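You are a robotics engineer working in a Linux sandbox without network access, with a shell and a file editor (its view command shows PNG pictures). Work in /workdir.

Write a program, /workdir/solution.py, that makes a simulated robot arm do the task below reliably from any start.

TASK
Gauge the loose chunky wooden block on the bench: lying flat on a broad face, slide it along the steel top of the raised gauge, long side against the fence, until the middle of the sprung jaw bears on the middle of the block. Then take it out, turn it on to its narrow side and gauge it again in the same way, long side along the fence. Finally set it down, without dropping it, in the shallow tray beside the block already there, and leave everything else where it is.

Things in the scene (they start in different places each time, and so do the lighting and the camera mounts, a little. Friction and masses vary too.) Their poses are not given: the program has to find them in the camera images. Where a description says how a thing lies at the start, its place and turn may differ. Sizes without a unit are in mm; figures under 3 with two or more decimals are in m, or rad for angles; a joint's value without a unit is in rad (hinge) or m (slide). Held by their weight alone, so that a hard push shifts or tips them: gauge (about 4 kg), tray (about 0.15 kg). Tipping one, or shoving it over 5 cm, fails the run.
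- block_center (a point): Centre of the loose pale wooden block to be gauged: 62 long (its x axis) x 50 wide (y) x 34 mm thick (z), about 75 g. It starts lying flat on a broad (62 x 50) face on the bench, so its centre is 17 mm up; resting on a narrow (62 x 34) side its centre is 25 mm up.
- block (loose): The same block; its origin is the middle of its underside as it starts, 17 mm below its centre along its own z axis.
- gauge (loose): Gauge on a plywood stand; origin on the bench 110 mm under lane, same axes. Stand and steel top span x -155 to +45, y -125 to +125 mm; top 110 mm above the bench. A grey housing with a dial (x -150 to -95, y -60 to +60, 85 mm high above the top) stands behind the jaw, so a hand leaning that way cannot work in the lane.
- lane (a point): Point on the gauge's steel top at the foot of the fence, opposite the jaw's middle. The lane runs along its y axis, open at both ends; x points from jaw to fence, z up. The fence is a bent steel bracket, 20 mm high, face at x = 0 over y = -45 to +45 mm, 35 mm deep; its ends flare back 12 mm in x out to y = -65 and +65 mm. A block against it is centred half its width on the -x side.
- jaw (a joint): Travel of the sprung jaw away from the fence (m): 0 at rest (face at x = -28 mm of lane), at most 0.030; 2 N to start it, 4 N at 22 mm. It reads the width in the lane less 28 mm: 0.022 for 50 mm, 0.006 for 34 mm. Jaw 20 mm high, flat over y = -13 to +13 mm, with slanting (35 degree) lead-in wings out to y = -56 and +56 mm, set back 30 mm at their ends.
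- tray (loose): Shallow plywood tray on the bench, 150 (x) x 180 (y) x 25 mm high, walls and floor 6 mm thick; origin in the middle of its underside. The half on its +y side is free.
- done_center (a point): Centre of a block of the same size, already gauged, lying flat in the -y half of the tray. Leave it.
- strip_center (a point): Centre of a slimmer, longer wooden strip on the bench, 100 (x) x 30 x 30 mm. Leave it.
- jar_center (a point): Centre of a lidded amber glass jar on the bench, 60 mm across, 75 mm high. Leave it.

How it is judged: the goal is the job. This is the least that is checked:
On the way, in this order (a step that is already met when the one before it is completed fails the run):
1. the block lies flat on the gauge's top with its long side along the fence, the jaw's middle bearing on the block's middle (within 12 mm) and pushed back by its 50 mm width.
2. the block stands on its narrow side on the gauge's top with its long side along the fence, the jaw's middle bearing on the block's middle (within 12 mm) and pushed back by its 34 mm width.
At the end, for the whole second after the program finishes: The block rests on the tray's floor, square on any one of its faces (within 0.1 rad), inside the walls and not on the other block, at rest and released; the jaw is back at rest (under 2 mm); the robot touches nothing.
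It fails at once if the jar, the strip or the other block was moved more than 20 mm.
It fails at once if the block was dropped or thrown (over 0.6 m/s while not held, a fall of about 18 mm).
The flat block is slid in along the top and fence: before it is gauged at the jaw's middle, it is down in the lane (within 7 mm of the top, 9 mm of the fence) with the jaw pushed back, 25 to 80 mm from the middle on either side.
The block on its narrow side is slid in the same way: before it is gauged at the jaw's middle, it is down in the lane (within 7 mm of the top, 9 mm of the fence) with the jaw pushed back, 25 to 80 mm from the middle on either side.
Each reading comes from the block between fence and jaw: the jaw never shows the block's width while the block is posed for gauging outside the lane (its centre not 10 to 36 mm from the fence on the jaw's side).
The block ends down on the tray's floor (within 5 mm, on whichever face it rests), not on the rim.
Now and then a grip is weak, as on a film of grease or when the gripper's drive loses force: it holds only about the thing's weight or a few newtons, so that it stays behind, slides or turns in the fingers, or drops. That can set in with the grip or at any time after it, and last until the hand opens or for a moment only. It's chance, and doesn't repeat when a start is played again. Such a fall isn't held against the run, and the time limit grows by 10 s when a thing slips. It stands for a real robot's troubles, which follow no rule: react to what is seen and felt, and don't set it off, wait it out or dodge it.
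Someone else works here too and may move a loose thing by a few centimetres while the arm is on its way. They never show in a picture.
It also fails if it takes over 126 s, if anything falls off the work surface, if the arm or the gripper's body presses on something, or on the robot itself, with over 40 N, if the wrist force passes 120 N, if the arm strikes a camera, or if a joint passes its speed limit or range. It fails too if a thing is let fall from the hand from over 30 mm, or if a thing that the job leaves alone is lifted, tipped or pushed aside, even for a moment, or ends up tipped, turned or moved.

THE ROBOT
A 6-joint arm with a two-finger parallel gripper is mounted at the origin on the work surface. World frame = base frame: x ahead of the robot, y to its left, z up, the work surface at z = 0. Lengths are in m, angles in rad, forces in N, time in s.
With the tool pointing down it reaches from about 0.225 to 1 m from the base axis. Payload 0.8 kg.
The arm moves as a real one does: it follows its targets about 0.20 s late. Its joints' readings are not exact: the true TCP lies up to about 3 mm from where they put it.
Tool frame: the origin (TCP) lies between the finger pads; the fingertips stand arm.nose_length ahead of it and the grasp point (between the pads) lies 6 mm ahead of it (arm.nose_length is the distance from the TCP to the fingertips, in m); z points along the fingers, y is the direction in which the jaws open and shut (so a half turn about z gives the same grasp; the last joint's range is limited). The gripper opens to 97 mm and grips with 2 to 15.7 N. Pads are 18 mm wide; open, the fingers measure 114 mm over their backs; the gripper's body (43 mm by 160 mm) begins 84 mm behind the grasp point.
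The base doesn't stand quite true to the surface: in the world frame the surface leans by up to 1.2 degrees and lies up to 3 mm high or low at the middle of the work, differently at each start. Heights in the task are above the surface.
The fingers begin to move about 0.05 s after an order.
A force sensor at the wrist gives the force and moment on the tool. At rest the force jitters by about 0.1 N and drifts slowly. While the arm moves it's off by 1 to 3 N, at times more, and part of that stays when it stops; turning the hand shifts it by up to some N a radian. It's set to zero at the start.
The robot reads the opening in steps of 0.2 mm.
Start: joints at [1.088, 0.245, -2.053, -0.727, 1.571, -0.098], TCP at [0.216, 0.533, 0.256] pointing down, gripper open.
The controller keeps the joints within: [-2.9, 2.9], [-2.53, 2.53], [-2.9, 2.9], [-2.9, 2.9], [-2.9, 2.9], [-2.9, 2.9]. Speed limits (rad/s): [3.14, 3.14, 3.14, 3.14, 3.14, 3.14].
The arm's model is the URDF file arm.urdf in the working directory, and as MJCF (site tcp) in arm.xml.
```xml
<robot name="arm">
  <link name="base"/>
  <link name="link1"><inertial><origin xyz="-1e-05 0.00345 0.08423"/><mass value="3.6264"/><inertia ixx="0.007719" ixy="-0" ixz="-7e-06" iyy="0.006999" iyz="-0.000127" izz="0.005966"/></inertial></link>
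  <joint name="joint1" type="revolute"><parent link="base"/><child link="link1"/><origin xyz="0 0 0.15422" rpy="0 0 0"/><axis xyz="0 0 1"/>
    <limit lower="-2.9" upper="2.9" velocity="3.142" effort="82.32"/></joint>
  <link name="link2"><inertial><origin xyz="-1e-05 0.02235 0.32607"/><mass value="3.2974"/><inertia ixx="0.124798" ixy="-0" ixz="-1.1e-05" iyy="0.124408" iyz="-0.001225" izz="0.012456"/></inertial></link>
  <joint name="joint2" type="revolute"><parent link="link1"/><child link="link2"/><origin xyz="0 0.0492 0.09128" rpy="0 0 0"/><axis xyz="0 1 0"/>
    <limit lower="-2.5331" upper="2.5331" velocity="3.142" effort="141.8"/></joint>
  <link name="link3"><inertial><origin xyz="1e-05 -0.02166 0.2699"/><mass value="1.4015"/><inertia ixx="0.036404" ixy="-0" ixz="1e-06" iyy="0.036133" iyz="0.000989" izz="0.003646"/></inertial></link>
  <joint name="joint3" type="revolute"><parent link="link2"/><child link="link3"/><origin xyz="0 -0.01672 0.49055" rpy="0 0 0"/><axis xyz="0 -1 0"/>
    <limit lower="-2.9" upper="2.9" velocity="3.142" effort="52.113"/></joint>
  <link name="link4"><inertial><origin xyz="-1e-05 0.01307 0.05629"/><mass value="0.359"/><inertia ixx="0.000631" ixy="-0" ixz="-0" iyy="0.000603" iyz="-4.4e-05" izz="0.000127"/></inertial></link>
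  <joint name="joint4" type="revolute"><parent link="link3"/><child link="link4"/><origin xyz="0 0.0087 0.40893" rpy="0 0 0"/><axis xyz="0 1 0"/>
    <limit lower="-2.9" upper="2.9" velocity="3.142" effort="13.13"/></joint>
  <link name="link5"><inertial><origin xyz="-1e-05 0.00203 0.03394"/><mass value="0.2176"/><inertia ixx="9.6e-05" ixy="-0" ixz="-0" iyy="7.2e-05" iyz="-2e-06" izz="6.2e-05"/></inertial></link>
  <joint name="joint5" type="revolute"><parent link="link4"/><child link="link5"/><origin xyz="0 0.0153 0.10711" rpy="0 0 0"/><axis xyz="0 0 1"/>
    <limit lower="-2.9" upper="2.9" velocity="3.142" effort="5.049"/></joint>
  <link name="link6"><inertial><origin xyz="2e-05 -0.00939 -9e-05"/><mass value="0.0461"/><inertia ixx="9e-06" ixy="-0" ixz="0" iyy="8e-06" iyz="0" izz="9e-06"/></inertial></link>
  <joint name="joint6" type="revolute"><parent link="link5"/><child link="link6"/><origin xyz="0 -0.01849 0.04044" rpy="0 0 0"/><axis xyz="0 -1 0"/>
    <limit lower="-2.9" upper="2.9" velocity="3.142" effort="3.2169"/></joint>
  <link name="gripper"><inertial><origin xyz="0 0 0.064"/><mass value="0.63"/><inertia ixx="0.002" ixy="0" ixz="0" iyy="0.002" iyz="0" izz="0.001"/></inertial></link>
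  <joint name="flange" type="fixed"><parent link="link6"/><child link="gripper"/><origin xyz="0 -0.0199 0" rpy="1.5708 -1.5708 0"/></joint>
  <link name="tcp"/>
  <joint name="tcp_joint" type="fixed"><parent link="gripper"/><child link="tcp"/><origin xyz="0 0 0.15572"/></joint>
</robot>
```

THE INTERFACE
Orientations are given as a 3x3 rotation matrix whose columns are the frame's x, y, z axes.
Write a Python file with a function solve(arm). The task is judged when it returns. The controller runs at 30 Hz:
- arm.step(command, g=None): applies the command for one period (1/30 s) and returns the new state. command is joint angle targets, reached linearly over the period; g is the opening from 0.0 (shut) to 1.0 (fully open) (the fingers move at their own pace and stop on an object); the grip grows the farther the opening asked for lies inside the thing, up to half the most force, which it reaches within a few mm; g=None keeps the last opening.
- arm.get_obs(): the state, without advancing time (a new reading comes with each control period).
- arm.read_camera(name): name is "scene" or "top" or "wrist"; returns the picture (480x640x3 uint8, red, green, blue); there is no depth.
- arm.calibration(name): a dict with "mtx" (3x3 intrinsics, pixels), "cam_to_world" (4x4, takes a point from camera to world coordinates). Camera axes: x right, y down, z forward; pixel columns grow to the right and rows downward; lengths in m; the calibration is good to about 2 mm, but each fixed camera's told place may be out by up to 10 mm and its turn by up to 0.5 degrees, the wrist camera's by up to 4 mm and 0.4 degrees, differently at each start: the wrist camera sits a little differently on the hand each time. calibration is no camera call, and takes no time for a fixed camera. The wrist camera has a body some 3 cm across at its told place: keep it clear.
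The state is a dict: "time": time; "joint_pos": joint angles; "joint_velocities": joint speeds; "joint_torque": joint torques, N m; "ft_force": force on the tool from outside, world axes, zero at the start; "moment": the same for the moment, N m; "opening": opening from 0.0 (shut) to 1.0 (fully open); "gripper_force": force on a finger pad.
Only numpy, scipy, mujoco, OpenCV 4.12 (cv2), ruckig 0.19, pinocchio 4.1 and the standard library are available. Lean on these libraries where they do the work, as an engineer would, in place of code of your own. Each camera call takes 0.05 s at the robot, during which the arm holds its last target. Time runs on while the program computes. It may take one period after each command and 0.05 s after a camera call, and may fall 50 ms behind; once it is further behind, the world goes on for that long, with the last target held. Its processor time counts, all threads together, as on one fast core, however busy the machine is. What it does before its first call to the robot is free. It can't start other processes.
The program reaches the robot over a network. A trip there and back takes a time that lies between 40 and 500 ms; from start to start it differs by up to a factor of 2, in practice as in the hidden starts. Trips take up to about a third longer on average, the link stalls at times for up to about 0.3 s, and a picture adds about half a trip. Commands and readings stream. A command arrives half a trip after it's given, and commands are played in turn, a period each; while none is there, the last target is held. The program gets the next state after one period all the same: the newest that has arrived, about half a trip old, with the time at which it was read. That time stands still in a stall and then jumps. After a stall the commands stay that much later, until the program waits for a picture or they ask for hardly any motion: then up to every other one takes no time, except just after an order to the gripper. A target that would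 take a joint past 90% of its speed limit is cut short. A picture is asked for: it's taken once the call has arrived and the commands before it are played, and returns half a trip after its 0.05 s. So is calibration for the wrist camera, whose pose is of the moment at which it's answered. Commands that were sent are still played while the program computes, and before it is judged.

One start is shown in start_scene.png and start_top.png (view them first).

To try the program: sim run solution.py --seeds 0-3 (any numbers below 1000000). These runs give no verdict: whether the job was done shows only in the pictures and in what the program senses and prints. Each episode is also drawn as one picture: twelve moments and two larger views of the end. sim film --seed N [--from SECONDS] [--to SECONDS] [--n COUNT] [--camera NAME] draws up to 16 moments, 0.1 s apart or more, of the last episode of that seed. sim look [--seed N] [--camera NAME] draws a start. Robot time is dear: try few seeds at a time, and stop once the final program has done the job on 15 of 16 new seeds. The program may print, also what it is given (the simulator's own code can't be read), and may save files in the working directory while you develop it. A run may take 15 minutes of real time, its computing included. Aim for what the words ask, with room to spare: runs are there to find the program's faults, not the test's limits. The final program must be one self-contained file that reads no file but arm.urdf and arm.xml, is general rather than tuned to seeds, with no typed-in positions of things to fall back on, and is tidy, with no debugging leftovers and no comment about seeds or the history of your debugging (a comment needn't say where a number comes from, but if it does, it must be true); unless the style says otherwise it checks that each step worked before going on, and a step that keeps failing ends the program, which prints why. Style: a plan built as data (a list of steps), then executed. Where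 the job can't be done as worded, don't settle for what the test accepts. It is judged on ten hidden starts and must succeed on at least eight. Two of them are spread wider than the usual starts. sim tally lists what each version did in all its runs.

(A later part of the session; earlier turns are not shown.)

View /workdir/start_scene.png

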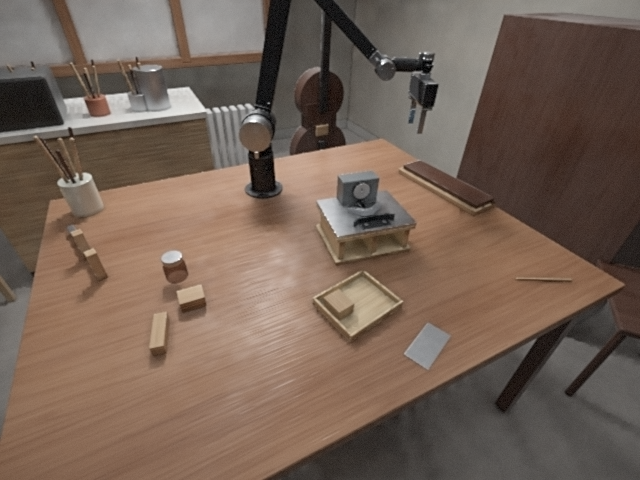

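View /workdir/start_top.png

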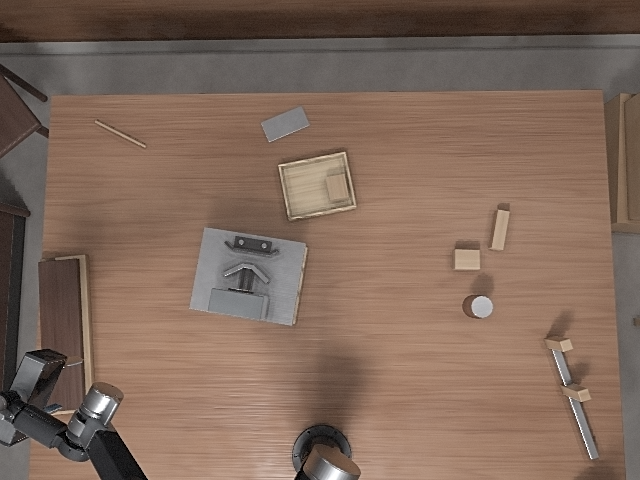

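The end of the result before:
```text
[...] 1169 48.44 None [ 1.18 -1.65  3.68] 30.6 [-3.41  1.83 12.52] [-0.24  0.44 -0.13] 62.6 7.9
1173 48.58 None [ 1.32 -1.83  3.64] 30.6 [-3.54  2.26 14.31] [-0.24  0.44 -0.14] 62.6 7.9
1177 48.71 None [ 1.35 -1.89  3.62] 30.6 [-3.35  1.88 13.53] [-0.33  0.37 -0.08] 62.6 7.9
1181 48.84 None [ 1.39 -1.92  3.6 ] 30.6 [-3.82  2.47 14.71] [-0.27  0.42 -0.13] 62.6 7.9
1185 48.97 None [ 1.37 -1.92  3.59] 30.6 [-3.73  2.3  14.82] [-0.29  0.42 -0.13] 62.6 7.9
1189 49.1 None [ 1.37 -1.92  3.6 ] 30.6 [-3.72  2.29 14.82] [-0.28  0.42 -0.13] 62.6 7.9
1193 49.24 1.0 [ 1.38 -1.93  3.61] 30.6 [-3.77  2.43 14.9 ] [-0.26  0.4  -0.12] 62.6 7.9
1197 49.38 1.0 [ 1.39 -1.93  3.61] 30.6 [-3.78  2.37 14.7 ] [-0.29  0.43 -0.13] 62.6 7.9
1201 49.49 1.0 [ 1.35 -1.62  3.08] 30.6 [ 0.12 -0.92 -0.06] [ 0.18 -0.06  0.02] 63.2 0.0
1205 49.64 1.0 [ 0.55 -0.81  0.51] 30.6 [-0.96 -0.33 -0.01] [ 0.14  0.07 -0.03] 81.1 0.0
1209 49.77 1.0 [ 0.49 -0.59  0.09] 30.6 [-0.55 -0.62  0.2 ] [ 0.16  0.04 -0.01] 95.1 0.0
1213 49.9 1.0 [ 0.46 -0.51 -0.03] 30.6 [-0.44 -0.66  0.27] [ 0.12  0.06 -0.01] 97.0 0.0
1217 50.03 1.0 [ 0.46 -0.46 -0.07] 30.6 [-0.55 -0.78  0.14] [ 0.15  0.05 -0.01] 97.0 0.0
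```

```bash
cd /workdir; python - <<'E'
import pickle,glob,cv2,numpy as np
O=[]
for k,f in enumerate(sorted(glob.glob('d/p2_*'))):
    S,log,pics=pickle.load(open(f,'rb'))
    r1=[];r2=[]
    for p in pics:
      if p[1]=='wrist' and p[0] in('blockV','held','hover','turned','tray'):
        L=np.log(cv2.GaussianBlur(p[2].astype(np.float32),(0,0),1)+4)
        a=L[...,0]-L[...,1]; b=L[...,1]-L[...,2]
        h=np.arctan2(b,a);s=np.hypot(a,b);print(p[0],np.median(h[s>.2]),np.median(s[s>.2]),np.median(h[330:380,240:340]),np.median(s[330:380,240:340]))
        r1.append(128+(h-.75)*400);r2.append(s*400)
    O+=[np.hstack(r1),np.hstack(r2)]
cv2.imwrite('m.png',cv2.resize(np.clip(np.vstack(O),0,255).astype(np.uint8),None,fx=.62,fy=.62,interpolation=cv2.INTER_AREA))
S,log,pics=pickle.load(open(sorted(glob.glob('d/p2_*'))[1],'rb'))
cv2.imwrite('m2.png',cv2.resize(pics[2][2][180:,80:500,::-1],None,fx=4,fy=4,interpolation=cv2.INTER_CUBIC))
E
```

View /workdir/m.png

View /workdir/m2.png

```text
blockV 0.8142122 0.4439818 0.81436664 0.46628267
held 0.8204062 0.43933958 0.893944 0.34293526
hover 0.81768334 0.41600177 0.89542097 0.3191889
turned 0.76994216 0.35611296 0.8351811 0.44602156
tray 0.8256521 0.44044667 0.8935102 0.3155306
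blockV 0.7419708 0.36900708 0.7425574 0.38432258
held 0.755863 0.375637 0.96114016 0.37348938
hover 0.7554002 0.35701263 0.9587334 0.35210907
turned 0.81065077 0.44784462 0.8530294 0.4704769
tray 0.75140125 0.37554672 0.94703364 0.3569832
```

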